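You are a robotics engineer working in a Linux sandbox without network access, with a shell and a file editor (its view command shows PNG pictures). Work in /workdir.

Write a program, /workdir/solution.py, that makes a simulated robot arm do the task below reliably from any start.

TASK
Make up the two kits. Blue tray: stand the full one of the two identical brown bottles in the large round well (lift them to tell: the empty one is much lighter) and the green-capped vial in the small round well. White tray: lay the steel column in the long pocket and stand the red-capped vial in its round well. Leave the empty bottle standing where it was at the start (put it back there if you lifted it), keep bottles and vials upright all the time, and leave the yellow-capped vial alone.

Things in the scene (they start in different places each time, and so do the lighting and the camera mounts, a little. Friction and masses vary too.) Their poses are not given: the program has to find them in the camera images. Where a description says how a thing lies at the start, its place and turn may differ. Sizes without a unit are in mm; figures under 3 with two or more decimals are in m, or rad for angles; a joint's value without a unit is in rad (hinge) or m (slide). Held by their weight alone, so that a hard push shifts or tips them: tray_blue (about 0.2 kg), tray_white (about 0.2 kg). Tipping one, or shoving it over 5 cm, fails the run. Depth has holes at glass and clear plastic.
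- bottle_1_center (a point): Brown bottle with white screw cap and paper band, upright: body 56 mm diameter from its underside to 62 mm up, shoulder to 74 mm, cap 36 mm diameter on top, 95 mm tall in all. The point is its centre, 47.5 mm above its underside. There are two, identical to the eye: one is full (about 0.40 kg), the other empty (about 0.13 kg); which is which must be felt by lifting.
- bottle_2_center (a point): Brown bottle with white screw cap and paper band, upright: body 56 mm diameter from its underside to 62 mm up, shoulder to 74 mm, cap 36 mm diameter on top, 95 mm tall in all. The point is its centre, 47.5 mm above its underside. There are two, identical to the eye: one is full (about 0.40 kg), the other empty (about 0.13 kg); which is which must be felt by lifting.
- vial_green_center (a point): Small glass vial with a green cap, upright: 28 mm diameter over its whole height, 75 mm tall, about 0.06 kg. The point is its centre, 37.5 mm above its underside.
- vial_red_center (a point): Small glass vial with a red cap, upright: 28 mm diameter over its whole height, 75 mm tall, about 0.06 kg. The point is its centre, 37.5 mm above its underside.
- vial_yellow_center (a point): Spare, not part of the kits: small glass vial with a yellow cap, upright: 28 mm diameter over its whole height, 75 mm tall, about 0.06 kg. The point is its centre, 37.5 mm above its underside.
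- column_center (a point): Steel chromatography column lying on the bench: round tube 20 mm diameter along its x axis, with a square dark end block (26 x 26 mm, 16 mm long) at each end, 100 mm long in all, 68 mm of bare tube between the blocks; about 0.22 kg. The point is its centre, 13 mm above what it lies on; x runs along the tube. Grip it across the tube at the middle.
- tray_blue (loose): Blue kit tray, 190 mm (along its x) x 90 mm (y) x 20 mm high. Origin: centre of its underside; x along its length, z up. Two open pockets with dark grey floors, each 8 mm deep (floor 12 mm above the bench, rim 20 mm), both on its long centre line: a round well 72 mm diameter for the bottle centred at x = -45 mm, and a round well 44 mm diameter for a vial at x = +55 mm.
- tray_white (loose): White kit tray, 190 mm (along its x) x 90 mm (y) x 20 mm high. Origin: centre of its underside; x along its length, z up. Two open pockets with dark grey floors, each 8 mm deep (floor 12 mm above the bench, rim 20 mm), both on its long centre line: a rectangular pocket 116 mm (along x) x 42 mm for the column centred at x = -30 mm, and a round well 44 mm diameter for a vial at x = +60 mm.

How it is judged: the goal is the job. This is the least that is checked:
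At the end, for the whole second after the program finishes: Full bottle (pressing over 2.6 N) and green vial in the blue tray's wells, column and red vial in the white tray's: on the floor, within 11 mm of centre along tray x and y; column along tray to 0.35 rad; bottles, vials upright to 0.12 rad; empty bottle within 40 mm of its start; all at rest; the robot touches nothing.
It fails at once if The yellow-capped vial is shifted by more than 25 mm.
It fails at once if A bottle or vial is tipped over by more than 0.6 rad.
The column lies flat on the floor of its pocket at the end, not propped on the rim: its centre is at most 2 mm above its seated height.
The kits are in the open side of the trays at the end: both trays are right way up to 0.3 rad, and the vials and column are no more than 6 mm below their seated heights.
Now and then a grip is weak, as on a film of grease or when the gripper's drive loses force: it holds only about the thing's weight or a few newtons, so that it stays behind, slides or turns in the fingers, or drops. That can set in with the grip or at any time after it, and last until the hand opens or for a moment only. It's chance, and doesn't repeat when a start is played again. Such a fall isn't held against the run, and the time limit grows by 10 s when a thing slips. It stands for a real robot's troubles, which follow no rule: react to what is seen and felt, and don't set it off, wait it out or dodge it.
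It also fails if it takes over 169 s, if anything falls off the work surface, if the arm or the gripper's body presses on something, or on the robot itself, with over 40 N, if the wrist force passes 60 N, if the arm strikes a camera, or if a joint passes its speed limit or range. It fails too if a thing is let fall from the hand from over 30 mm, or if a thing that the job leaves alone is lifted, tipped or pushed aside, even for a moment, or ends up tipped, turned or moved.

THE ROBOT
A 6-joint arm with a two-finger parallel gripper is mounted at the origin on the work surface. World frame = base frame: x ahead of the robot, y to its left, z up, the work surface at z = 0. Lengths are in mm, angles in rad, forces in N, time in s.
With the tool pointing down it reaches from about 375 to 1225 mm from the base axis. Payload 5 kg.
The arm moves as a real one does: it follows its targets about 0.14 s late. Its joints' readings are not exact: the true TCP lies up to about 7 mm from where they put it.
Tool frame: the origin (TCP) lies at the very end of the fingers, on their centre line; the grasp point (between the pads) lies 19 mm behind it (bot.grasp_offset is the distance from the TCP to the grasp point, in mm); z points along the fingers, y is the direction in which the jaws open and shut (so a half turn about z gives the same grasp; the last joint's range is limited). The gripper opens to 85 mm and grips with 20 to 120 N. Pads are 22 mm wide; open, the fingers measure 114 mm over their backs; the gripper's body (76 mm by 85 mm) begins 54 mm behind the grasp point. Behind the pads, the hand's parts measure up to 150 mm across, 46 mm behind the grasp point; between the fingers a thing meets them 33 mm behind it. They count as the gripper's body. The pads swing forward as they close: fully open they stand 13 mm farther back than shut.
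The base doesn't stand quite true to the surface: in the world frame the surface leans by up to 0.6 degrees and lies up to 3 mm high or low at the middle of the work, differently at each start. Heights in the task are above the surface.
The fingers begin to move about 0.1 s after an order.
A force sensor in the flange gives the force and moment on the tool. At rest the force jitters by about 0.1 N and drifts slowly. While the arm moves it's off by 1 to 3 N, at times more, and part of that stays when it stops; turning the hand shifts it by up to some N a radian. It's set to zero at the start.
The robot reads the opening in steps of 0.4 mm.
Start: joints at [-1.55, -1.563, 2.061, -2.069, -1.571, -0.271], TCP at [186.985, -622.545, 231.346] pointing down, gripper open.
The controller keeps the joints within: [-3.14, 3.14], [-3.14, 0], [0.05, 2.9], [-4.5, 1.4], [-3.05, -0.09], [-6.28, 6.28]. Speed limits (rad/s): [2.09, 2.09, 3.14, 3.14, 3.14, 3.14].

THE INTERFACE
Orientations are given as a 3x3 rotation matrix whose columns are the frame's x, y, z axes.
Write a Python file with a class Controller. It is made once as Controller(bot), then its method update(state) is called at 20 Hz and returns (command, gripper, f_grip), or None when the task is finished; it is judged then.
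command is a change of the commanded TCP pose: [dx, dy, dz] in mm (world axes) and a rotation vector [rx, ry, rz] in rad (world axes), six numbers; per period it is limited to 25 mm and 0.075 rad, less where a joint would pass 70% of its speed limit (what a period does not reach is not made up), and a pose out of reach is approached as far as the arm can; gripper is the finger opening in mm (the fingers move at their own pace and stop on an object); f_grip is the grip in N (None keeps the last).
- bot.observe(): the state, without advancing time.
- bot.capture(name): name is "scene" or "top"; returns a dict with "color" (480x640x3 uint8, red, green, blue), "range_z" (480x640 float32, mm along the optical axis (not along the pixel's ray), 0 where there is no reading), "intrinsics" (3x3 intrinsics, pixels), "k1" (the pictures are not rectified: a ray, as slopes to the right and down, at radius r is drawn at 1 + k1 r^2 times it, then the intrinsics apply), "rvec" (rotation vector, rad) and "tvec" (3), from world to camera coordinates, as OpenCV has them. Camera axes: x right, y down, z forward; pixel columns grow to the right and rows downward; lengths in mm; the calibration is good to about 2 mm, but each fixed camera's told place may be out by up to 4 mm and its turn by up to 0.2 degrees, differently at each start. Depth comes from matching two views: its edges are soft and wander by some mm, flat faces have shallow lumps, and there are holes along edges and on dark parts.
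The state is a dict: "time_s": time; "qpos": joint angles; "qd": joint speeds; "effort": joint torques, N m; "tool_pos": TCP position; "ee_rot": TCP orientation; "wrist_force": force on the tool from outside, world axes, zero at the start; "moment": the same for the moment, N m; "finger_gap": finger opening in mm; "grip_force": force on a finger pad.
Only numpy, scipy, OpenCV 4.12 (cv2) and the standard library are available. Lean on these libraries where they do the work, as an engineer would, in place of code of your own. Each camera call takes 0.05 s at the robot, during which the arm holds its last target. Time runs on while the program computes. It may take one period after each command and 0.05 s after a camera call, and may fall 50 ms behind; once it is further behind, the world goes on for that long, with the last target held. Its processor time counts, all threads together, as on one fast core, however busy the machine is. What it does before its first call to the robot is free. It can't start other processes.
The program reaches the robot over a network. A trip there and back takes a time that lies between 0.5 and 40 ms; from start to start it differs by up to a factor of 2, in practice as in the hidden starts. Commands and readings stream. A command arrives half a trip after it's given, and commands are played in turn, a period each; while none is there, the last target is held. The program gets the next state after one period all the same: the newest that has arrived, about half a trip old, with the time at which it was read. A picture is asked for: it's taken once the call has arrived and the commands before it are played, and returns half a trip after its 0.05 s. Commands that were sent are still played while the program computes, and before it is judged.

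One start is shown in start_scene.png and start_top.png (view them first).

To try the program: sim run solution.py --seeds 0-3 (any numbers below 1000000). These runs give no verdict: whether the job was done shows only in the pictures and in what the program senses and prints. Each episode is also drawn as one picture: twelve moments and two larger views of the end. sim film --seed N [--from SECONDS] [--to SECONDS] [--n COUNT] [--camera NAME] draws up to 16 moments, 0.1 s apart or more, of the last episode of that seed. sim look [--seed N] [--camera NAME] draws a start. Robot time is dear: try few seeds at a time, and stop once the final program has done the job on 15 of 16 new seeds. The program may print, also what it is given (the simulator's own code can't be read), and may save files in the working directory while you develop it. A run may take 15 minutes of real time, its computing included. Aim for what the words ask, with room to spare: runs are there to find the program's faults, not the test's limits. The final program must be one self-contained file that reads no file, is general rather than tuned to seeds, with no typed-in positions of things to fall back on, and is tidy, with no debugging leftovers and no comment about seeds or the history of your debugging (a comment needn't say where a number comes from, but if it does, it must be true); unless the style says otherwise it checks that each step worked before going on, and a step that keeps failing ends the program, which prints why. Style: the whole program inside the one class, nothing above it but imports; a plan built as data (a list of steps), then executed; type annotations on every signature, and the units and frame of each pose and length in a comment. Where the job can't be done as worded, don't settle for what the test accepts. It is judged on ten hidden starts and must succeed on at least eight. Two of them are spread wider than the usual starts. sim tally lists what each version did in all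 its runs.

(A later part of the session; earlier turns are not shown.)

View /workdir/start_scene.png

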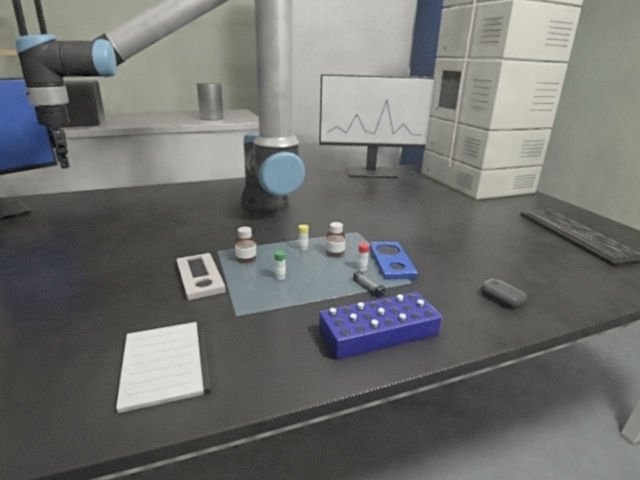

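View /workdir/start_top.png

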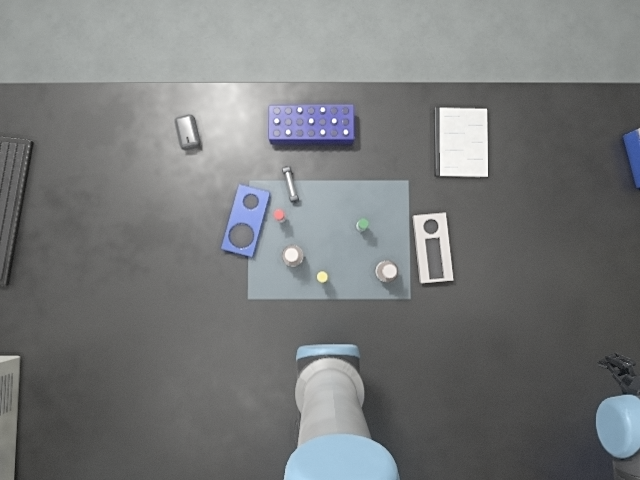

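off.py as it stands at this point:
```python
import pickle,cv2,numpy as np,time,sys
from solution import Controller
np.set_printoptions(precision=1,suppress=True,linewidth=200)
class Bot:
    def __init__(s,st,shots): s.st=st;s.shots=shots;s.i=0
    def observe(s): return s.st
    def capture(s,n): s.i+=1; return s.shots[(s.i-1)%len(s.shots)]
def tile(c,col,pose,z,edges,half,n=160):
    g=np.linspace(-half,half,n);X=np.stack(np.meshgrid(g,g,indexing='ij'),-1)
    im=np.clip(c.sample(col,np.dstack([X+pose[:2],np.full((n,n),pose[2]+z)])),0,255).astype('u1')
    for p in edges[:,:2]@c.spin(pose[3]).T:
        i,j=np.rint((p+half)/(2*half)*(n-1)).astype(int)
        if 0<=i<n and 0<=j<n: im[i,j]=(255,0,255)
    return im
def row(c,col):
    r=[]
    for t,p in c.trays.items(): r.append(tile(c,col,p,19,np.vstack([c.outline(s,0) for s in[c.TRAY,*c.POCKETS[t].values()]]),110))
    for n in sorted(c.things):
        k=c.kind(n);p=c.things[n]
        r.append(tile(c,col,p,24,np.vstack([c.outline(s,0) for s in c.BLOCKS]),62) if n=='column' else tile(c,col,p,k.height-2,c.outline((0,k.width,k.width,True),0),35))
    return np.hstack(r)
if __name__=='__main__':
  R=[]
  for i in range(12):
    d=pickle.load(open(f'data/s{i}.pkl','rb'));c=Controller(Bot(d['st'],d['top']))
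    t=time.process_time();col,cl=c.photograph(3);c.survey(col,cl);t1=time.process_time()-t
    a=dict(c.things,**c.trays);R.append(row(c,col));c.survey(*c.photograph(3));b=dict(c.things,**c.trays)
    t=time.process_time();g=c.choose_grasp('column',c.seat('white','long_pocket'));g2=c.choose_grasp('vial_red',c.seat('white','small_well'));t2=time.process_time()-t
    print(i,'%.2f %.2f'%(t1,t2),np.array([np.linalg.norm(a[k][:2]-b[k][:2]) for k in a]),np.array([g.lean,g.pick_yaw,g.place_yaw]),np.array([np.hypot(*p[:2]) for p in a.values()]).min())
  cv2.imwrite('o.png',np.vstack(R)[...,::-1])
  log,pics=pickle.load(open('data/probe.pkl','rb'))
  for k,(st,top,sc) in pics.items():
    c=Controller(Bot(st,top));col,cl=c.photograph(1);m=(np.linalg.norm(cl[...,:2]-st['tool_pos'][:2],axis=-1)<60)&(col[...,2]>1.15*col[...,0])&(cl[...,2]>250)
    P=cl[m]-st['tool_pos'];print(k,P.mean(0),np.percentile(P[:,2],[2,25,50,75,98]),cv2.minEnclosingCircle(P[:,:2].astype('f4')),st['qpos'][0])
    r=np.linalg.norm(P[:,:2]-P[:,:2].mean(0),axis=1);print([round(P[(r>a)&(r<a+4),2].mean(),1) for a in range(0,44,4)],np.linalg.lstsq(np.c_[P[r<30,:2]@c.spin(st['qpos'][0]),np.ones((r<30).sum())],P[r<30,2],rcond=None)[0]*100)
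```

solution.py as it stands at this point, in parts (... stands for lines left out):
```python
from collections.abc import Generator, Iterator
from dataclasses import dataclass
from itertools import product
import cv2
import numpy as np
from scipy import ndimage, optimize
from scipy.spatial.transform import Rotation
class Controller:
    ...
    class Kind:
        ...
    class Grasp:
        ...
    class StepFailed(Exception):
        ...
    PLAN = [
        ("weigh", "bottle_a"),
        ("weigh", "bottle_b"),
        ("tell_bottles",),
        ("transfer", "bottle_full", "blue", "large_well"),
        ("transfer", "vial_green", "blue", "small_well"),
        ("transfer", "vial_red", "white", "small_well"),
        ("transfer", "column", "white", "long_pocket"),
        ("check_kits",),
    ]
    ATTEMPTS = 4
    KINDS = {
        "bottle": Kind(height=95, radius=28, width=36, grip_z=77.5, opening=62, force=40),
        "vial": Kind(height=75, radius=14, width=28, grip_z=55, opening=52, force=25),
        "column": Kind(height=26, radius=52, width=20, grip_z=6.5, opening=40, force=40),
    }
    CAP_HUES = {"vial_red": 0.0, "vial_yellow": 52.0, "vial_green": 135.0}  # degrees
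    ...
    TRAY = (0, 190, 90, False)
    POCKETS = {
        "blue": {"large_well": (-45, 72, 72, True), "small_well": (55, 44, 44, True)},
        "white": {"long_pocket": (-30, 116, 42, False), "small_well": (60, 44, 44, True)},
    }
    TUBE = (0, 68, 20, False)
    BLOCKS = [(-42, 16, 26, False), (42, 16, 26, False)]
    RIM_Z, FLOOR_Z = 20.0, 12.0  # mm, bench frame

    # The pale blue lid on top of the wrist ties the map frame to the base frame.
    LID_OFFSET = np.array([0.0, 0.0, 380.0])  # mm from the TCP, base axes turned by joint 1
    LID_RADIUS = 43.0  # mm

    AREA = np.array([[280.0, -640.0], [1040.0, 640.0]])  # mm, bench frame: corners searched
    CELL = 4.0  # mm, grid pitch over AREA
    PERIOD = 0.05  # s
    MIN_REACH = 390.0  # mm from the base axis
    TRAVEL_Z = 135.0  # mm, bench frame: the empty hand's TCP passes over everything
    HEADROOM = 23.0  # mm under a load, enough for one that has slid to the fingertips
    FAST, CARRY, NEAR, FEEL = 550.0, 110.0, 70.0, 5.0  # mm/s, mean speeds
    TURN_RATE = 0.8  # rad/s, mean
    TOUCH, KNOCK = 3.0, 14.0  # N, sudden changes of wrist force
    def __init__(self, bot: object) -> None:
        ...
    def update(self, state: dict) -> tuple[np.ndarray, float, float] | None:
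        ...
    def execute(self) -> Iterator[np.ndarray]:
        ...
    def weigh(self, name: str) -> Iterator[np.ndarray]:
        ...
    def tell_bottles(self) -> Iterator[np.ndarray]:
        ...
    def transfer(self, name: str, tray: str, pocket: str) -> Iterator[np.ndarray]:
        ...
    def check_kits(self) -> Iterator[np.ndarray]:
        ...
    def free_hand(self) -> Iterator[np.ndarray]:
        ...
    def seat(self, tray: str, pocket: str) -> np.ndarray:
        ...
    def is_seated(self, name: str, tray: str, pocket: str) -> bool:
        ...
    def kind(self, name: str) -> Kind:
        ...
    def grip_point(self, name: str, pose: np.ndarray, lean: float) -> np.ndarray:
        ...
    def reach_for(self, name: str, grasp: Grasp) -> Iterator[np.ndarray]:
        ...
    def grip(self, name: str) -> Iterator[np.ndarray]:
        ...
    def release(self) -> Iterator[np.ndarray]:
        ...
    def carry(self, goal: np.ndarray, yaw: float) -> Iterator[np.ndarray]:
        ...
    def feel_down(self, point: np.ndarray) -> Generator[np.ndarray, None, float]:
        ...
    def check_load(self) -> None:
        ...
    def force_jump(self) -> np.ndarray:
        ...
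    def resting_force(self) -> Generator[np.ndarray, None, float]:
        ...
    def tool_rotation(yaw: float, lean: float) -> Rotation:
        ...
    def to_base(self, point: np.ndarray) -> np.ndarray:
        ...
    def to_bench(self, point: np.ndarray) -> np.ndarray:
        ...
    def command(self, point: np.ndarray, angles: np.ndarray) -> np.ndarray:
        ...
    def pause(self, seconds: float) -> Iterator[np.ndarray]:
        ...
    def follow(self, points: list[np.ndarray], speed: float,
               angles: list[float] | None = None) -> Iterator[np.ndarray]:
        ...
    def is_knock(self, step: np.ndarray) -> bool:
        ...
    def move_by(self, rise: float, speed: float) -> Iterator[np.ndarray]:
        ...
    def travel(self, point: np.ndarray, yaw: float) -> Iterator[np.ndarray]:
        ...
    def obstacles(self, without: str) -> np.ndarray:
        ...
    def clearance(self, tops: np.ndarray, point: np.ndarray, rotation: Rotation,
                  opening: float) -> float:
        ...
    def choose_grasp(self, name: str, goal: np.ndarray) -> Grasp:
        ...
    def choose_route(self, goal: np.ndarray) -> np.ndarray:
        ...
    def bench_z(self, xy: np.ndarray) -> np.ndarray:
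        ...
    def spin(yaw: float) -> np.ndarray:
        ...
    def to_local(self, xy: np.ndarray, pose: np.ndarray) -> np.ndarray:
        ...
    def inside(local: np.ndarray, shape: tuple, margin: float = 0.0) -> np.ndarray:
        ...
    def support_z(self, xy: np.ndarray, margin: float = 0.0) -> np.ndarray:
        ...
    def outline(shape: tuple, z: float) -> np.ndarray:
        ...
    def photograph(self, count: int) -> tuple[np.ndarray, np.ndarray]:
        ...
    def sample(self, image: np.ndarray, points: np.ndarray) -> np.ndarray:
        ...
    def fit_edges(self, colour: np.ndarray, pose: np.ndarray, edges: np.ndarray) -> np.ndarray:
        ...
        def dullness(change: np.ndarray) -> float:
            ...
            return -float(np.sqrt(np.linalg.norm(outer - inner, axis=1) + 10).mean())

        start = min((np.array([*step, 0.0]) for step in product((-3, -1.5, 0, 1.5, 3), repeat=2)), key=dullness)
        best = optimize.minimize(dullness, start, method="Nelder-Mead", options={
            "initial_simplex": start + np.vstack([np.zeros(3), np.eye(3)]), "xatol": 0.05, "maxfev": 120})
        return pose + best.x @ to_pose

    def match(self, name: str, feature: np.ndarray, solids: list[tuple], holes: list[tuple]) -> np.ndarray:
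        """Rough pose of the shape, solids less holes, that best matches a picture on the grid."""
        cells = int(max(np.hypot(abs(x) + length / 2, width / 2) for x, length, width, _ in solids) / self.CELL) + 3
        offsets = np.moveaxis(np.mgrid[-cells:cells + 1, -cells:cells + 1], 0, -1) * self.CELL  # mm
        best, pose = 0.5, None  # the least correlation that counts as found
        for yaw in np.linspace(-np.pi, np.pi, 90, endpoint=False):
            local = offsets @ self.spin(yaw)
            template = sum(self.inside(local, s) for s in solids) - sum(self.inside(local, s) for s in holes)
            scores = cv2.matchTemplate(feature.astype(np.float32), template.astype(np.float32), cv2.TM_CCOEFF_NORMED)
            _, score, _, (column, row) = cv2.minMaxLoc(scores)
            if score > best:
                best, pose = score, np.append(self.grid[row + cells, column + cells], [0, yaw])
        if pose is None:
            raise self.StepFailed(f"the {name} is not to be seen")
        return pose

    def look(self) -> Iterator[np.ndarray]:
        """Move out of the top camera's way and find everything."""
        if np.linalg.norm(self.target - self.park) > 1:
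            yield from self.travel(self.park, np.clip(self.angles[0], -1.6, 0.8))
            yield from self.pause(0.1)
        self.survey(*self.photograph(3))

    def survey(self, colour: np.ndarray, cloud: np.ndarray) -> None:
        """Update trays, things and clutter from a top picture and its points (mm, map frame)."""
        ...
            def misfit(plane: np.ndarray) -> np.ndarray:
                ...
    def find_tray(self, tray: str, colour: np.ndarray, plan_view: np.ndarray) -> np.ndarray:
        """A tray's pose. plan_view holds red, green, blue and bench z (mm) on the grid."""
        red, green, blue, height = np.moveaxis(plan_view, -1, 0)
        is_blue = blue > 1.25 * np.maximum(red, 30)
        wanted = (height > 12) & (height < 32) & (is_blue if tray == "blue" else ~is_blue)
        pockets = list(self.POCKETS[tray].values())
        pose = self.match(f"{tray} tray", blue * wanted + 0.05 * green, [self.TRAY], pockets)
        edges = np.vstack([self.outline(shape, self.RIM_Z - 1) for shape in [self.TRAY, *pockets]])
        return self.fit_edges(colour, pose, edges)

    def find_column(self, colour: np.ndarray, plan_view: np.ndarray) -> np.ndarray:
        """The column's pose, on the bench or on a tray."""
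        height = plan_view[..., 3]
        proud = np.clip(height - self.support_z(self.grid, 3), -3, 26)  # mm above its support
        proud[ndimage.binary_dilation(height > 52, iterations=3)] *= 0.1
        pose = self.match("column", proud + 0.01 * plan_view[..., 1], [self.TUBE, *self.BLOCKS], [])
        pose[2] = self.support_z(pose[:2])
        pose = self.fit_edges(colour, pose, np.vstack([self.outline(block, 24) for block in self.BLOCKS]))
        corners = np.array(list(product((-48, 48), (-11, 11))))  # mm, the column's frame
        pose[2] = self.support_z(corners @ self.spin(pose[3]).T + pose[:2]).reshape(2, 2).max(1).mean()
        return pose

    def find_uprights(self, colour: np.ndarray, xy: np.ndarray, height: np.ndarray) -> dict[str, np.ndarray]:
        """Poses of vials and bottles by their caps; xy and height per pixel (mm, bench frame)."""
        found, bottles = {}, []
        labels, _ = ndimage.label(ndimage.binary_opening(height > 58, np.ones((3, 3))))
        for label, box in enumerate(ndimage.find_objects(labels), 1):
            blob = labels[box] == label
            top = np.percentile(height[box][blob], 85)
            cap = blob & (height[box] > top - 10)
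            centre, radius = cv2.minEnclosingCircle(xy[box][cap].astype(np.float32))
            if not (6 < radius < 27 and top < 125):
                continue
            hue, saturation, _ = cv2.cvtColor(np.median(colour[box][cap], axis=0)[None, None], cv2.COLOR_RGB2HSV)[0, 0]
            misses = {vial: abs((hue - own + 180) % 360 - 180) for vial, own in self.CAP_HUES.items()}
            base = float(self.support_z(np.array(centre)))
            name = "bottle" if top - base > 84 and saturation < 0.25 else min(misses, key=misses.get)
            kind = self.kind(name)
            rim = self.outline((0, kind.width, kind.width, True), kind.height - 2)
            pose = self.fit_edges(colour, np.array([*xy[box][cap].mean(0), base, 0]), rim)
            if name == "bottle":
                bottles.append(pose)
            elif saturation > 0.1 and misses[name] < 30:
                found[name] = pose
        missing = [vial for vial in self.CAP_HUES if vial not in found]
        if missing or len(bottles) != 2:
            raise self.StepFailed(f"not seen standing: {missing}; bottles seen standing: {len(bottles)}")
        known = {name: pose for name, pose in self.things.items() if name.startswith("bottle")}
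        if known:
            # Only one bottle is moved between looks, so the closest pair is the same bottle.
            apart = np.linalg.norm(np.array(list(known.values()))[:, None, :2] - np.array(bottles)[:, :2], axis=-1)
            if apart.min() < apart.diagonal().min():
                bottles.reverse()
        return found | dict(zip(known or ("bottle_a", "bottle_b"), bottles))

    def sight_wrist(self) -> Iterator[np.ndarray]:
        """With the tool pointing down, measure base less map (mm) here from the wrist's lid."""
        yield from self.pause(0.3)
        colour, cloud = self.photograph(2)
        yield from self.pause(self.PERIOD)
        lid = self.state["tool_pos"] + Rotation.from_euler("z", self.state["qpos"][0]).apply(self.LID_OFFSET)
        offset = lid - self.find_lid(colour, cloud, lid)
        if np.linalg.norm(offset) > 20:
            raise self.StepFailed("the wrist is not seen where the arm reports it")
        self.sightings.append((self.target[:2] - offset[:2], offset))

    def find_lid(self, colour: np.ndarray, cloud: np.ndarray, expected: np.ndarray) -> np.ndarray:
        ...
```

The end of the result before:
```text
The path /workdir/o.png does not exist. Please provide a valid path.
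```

```bash
cd /workdir; python3 - <<'E'
s=open('off.py').read()
s=s.replace("""    t=time.process_time();g=c.choose_grasp('column',c.seat('white','long_pocket'));g2=c.choose_grasp('vial_red',c.seat('white','small_well'));t2=time.process_time()-t
""","""    t2=0
    try: g=c.choose_grasp('column',c.seat('white','long_pocket'))
    except c.StepFailed: g=c.Grasp(9,9,9)
    print('   near column',{k:c.to_local(p[:2],c.things['column']) for k,p in c.things.items() if 0<np.linalg.norm(p[:2]-c.things['column'][:2])<125})
""")
open('off.py','w').write(s)
E
python3 off.py
```

View /workdir/o.png

```text
   near column {}
0 0.43 0.00 [0.1 0.3 2.7 0.2 0.1 1.7 0.  0. ] [ 0.  -2.4 -3. ] 422.64229732049915
   near column {'vial_yellow': array([ 79.8, -59.2]), 'bottle_b': array([-45.3, -76.4])}
1 0.40 0.00 [0.2 0.1 0.2 0.1 0.1 0.1 0.  0. ] [ 0.2 -2.1 -3.2] 472.36145763411696
   near column {'vial_yellow': array([39.9, 79.3])}
2 0.38 0.00 [5.4 0.2 0.1 0.1 0.1 0.  0.1 0. ] [-0.2 -1.  -0.4] 453.29146855466075
   near column {'vial_red': array([-115.3,  -13.7])}
3 0.37 0.00 [0.2 0.1 0.1 0.  0.2 0.2 0.  0. ] [ 0.  -2.4 -3.4] 415.15607812310174
   near column {'bottle_a': array([  9.7, -93.1])}
4 0.38 0.00 [0.2 0.1 0.1 0.1 0.1 0.1 0.  0. ] [-0.7 -0.8 -0.3] 414.720737178369
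   near column {'vial_yellow': array([-44.6, 108.8])}
5 0.41 0.00 [0.1 0.1 0.1 0.2 0.1 0.3 0.1 0.1] [ 0.  -1.5 -0.4] 496.41341882112084
   near column {}
6 0.40 0.00 [0.1 0.2 1.6 0.2 0.1 0.1 0.1 0. ] [-0.7 -2.5 -3.3] 420.51791404629654
   near column {'vial_yellow': array([-77.9, -42.3])}
7 0.38 0.00 [0.  0.3 0.1 0.1 0.1 0.1 0.1 0. ] [ 0.  -1.1  0.3] 435.1606173769833
   near column {}
8 0.39 0.00 [0.1 0.1 7.2 0.1 0.1 0.1 0.1 0. ] [ 0.5 -2.6 -3.2] 425.47107398467875
   near column {}
9 0.37 0.00 [0.1 0.2 0.  0.2 0.1 0.2 0.  0.1] [ 0.  -2.3 -2.8] 482.3438735806917
   near column {'vial_green': array([-30. , 111.3])}
10 0.36 0.00 [0.1 0.  0.1 0.1 0.1 0.1 0.  0. ] [ 0.  -1.3  0.3] 434.7388470844604
   near column {'bottle_a': array([-21. ,  72.5])}
11 0.35 0.00 [6.7 0.2 0.1 0.1 0.2 0.4 0.  0.2] [9 9 9] 420.75163758142736
a [ -0.    9.3 337.9] [308.5 337.5 340.1 342.1 345.1] ((5.650111198425293, -1.1604655981063843), 53.64276885986328) -0.7274296111123989
[np.float64(341.1), np.float64(341.3), np.float64(341.3), np.float64(341.2), np.float64(341.1), np.float64(341.1), np.float64(341.0), np.float64(341.1), np.float64(340.7), np.float64(337.1), np.float64(332.6)] [   -9.7     0.6 34046.5]
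b [ -1.3   9.8 338.4] [312.3 337.9 340.6 342.6 345.9] ((5.279877185821533, -1.442447543144226), 54.66352844238281) -0.7274578079033595
[np.float64(341.4), np.float64(341.3), np.float64(341.6), np.float64(341.5), np.float64(341.8), np.float64(342.3), np.float64(341.9), np.float64(342.0), np.float64(341.3), np.float64(337.8), np.float64(331.7)] [  -10.9    -1.4 34110.6]
c [ -1.5  10.1 338.7] [309.  338.4 341.  343.3 346.8] ((0.26661261916160583, 1.8093231916427612), 50.118221282958984) -0.7274385810135547
[np.float64(341.9), np.float64(342.2), np.float64(342.4), np.float64(342.4), np.float64(342.7), np.float64(342.4), np.float64(342.5), np.float64(342.6), np.float64(341.6), np.float64(338.2), np.float64(330.8)] [  -12.4    -0.  34149.1]
d [ -1.3  11.  338.5] [300.8 338.5 341.2 343.3 345.8] ((3.4304723739624023, 0.8245911002159119), 52.37593078613281) -0.7274537177641626
[np.float64(342.1), np.float64(342.7), np.float64(342.6), np.float64(342.4), np.float64(342.5), np.float64(342.4), np.float64(341.9), np.float64(342.1), np.float64(341.9), np.float64(339.0), np.float64(330.6)] [  -10.      0.8 34139.2]
```

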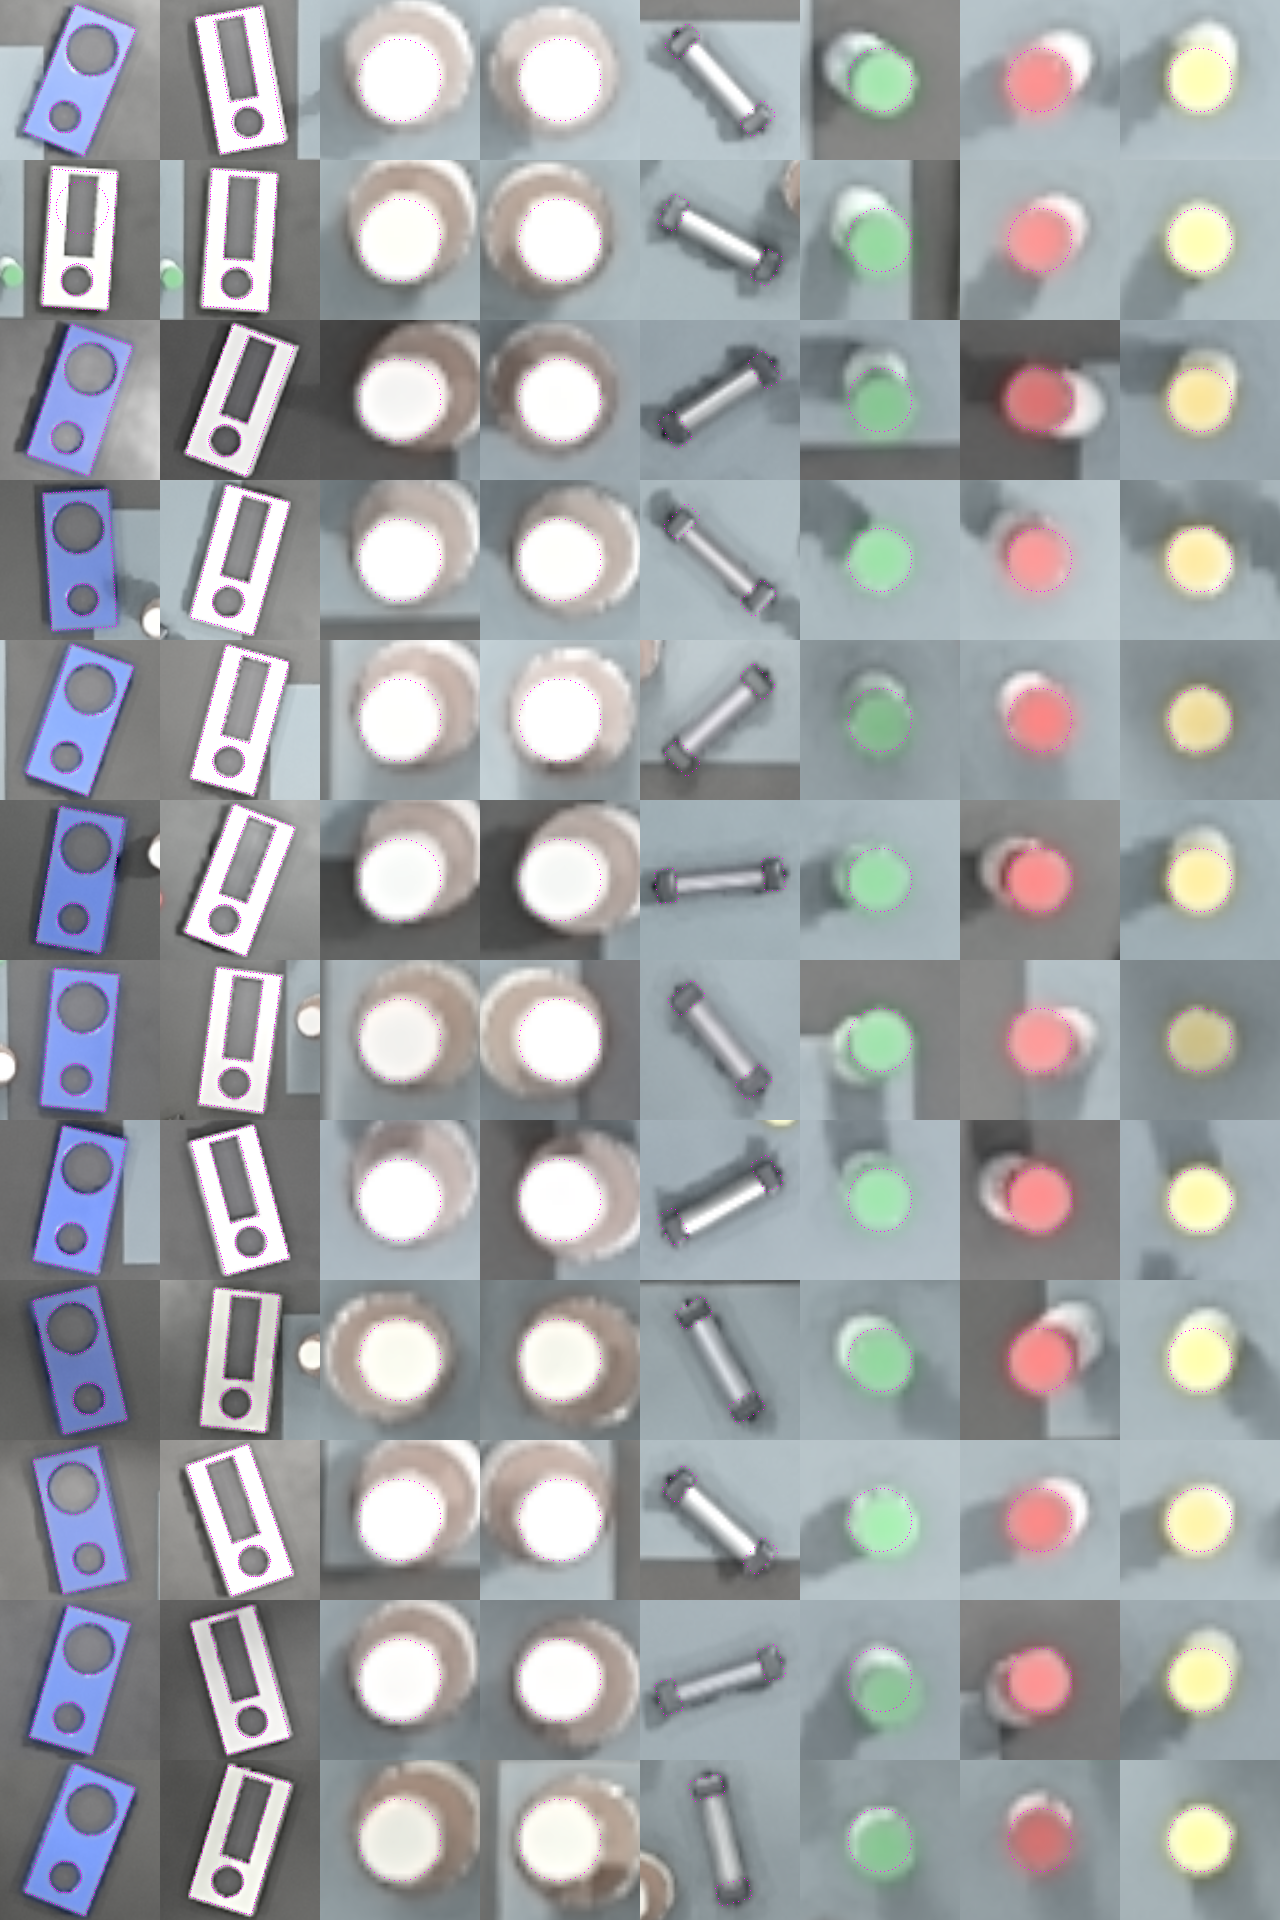

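```bash
cd /workdir; cat > ed.py <<'E'
def sub(pairs,f='solution.py'):
    s=open(f).read()
    for a,b in pairs:
        assert s.count(a)==1,(s.count(a),a)
        s=s.replace(a,b)
    open(f,'w').write(s)
def between(a,b,new,f='solution.py'):
    s=open(f).read();i=s.index(a);j=s.index(b,i) if b else len(s)
    open(f,'w').write(s[:i]+new+s[j:])
E
python3 - <<'E'
from ed import *
between("    def match(","    def look(",'''    def match(self, name: str, feature: np.ndarray, solids: list[tuple], holes: list[tuple]) -> np.ndarray:
        """Rough pose at which solids less holes stand out most in a 0..1 picture on the grid."""
        reach = max(np.hypot(abs(x) + length / 2, width / 2) for x, length, width, _ in solids)  # mm
        cells = int(reach / self.CELL) + 4
        offsets = np.moveaxis(np.mgrid[-cells:cells + 1, -cells:cells + 1], 0, -1) * self.CELL  # mm
        best, pose = 0.25, None  # the least contrast that counts as found
        for yaw in np.linspace(-np.pi, np.pi, 90, endpoint=False):
            local = offsets @ self.spin(yaw)
            body = sum(self.inside(local, s) for s in solids) > sum(self.inside(local, s) for s in holes)
            surround = np.any([self.inside(local, s, 10) for s in solids], axis=0) & ~body
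            template = body / body.sum() - surround / surround.sum()
            scores = cv2.matchTemplate(np.float32(feature), np.float32(template), cv2.TM_CCORR)
            _, score, _, (column, row) = cv2.minMaxLoc(scores)
            if score > best:
                best, pose = score, np.append(self.grid[row + cells, column + cells], [0, yaw])
        if pose is None:
            raise self.StepFailed(f"the {name} is not to be seen")
        return pose

''')
sub([("blue * wanted + 0.05 * green","wanted * blue / 255"),
("red, green, blue, height = np","red, _, blue, height = np"),
("""        proud[ndimage.binary_dilation(height > 52, iterations=3)] *= 0.1
        pose = self.match("column", proud + 0.01 * plan_view[..., 1],""","""        proud[ndimage.binary_dilation(height > 48, iterations=4)] = 0
        pose = self.match("column", proud / 26,"""),
("""        pose = self.fit_edges(colour, pose, np.vstack([self.outline(block, 24) for block in self.BLOCKS]))
""","""        sheen = self.outline((0, 68, 16, False), 20)  # mm: the lit upper part of the tube
        pose = self.fit_edges(colour, pose, np.vstack([sheen, *(self.outline(b, 24) for b in self.BLOCKS)]))
"""),
("""            name = "bottle" if top - base > 84 and saturation < 0.25 else min(misses, key=misses.get)
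            kind = self.kind(name)
            rim = self.outline((0, kind.width, kind.width, True), kind.height - 2)
            pose = self.fit_edges(colour, np.array([*xy[box][cap].mean(0), base, 0]), rim)
            if name == "bottle":
                bottles.append(pose)
            elif saturation > 0.1 and misses[name] < 30:
                found[name] = pose
""","""            pose = np.array([*xy[box][cap].mean(0), base, 0])
            vial = min(misses, key=misses.get)
            if top - base > 84 and saturation < 0.2:
                bottles.append(self.fit_edges(colour, pose, self.outline((0, 36, 36, True), 93)))  # mm, its cap
            elif saturation > 0.1 and misses[vial] < 30:
                found[vial] = self.centre_on_tint(colour, pose, tint)
"""),
("""            hue, saturation, _ = cv2.cvtColor(np.median(colour[box][cap], axis=0)[None, None], cv2.COLOR_RGB2HSV)[0, 0]
""","""            tint = np.median(colour[box][cap], axis=0)
            hue, saturation, _ = cv2.cvtColor(tint[None, None], cv2.COLOR_RGB2HSV)[0, 0]
"""),
("    def sight_wrist(",'''    def centre_on_tint(self, colour: np.ndarray, pose: np.ndarray, tint: np.ndarray) -> np.ndarray:
        """Refine a vial's pose to the middle of the patch that has its cap's tint."""
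        offsets = np.moveaxis(np.mgrid[-26:27, -26:27], 0, -1)  # mm, bench axes
        cap_middle = np.full(offsets.shape[:2], pose[2] + self.KINDS["vial"].height - 5)  # mm, bench z
        likeness = self.sample(colour, np.dstack([pose[:2] + offsets, cap_middle])) @ (tint - tint.mean())
        weights = np.clip(likeness / likeness.max() - 0.4, 0, 0.25)
        return pose + [*np.average(offsets.reshape(-1, 2), axis=0, weights=weights.ravel()), 0, 0]

    def sight_wrist('''),
("[0.0, 0.0, 380.0]","[-3.0, 0.0, 340.0]"),("LID_RADIUS = 43.0","LID_RADIUS = 45.0"),
])
E
sed 's/^        if pose is None:/        print(name,round(best,2),end="; ")\n&/' solution.py > sol_dbg.py; sed 's/from solution/from sol_dbg/' off.py > off2.py; python3 off2.py | head -24
cat > hand.py <<'E'
import pickle,cv2,numpy as np
log,pics=pickle.load(open('data/probe.pkl','rb'));O=[]
for k in 'bcd':
    st,_,sc=pics[k];c=sc[0];y,z=np.meshgrid(np.arange(-90,90,1/3),np.arange(-150,15,1/3))
    P=st['tool_pos']+y[...,None]*st['ee_rot'][:,1]+z[...,None]*st['ee_rot'][:,2]
    uv=cv2.projectPoints(P.reshape(-1,3),np.array(c['rvec']),np.array(c['tvec']),np.array(c['intrinsics']),np.array([c['k1'],0,0,0]))[0].reshape(*y.shape,2).astype('f4')
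    im=np.clip(cv2.remap(np.mean([s['color'] for s in sc],0).astype('f4'),uv,None,cv2.INTER_CUBIC)*2.2,0,255).astype('u1')
    im[::30,::3]=(255,255,0);im[::3,::30]=(255,255,0);im[450]=im[:,270,:][0]*0+(255,0,0);im[:,270]=(255,0,0);O.append(im)
cv2.imwrite('h.png',np.hstack(O)[...,::-1])
E
python3 hand.py
```

View /workdir/h.png

```text
blue tray 0.8; white tray 0.67; column 0.55; blue tray 0.79; white tray 0.65; column 0.56;    near column {}
0 0.39 0.00 [0.  0.  0.  0.2 0.1 0.1 0.  0. ] [ 0.  -2.4 -3. ] 424.0538263771048
blue tray 0.34; white tray 0.77; column 0.55; blue tray 0.35; white tray 0.78; column 0.56;    near column {'vial_yellow': array([ 79.3, -59.2]), 'bottle_b': array([-45.9, -76.1])}
1 0.35 0.00 [ 0.   0.   0.   0.1  0.1  0.2 62.2  0. ] [ 0.2 -2.1 -3.2] 473.2567597536045
blue tray 0.76; white tray 0.7; column 0.56; blue tray 0.76; white tray 0.67; column 0.54;    near column {'vial_yellow': array([39.5, 79.2])}
2 0.32 0.00 [0.  0.  0.  0.1 0.1 0.1 0.1 0. ] [-0.2 -1.  -0.4] 454.24178841174904
blue tray 0.71; white tray 0.71; column 0.53; blue tray 0.7; white tray 0.71; column 0.54;    near column {'vial_red': array([-113.6,  -16.3])}
3 0.33 0.00 [0.  0.  0.  0.  0.2 6.5 0.  0. ] [ 0.  -2.4 -3.4] 414.7675433787356
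blue tray 0.78; white tray 0.67; column 0.58; blue tray 0.78; white tray 0.67; column 0.57;    near column {'bottle_a': array([  9.2, -88.5])}
4 0.31 0.00 [0.  0.  0.  0.1 0.1 0.1 0.  0. ] [-0.7 -0.8 -0.3] 414.66392462974596
blue tray 0.66; white tray 0.67; column 0.57; blue tray 0.67; white tray 0.68; column 0.55;    near column {'vial_yellow': array([-46.5, 109.3])}
5 0.33 0.00 [0.  0.  0.  0.2 0.1 5.6 0.1 0.1] [ 0.  -1.5 -0.4] 496.68252239803104
blue tray 0.75; white tray 0.7; column 0.56; blue tray 0.76; white tray 0.72; column 0.53;    near column {}
6 0.31 0.00 [0.  0.  0.  0.2 0.1 0.1 0.1 0. ] [-0.7 -2.5 -3.3] 421.740097972241
blue tray 0.8; white tray 0.69; column 0.56; blue tray 0.79; white tray 0.66; column 0.57;    near column {'vial_yellow': array([-77.9, -45.9])}
7 0.31 0.00 [0.  0.  0.  0.1 0.1 0.  0.1 0. ] [ 0.  -1.1  0.3] 434.9877281001322
blue tray 0.6; white tray 0.6; column 0.59; blue tray 0.59; white tray 0.6; column 0.56;    near column {}
8 0.30 0.00 [0.  0.  0.  0.1 0.1 0.5 0.1 0. ] [ 0.5 -2.7 -3.2] 424.80297478091586
blue tray 0.72; white tray 0.71; column 0.57; blue tray 0.72; white tray 0.73; column 0.56;    near column {}
9 0.31 0.00 [0.  0.  0.  0.2 0.1 0.1 0.  0.1] [ 0.  -2.3 -2.8] 486.0062246767771
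blue tray 0.77; white tray 0.66; column 0.55; blue tray 0.77; white tray 0.67; column 0.55;    near column {'vial_green': array([-32.9, 117. ])}
10 0.31 0.00 [0.  0.  0.  0.1 0.1 5.4 0.  0. ] [ 0.  -1.3  0.3] 435.3025524754694
blue tray 0.76; white tray 0.69; column 0.58; blue tray 0.78; white tray 0.72; column 0.56;    near column {'bottle_a': array([-19.1,  74.1])}
11 0.31 0.00 [0.  0.  0.  0.1 0.2 0.8 0.  0.2] [9 9 9] 421.29167974613415
```

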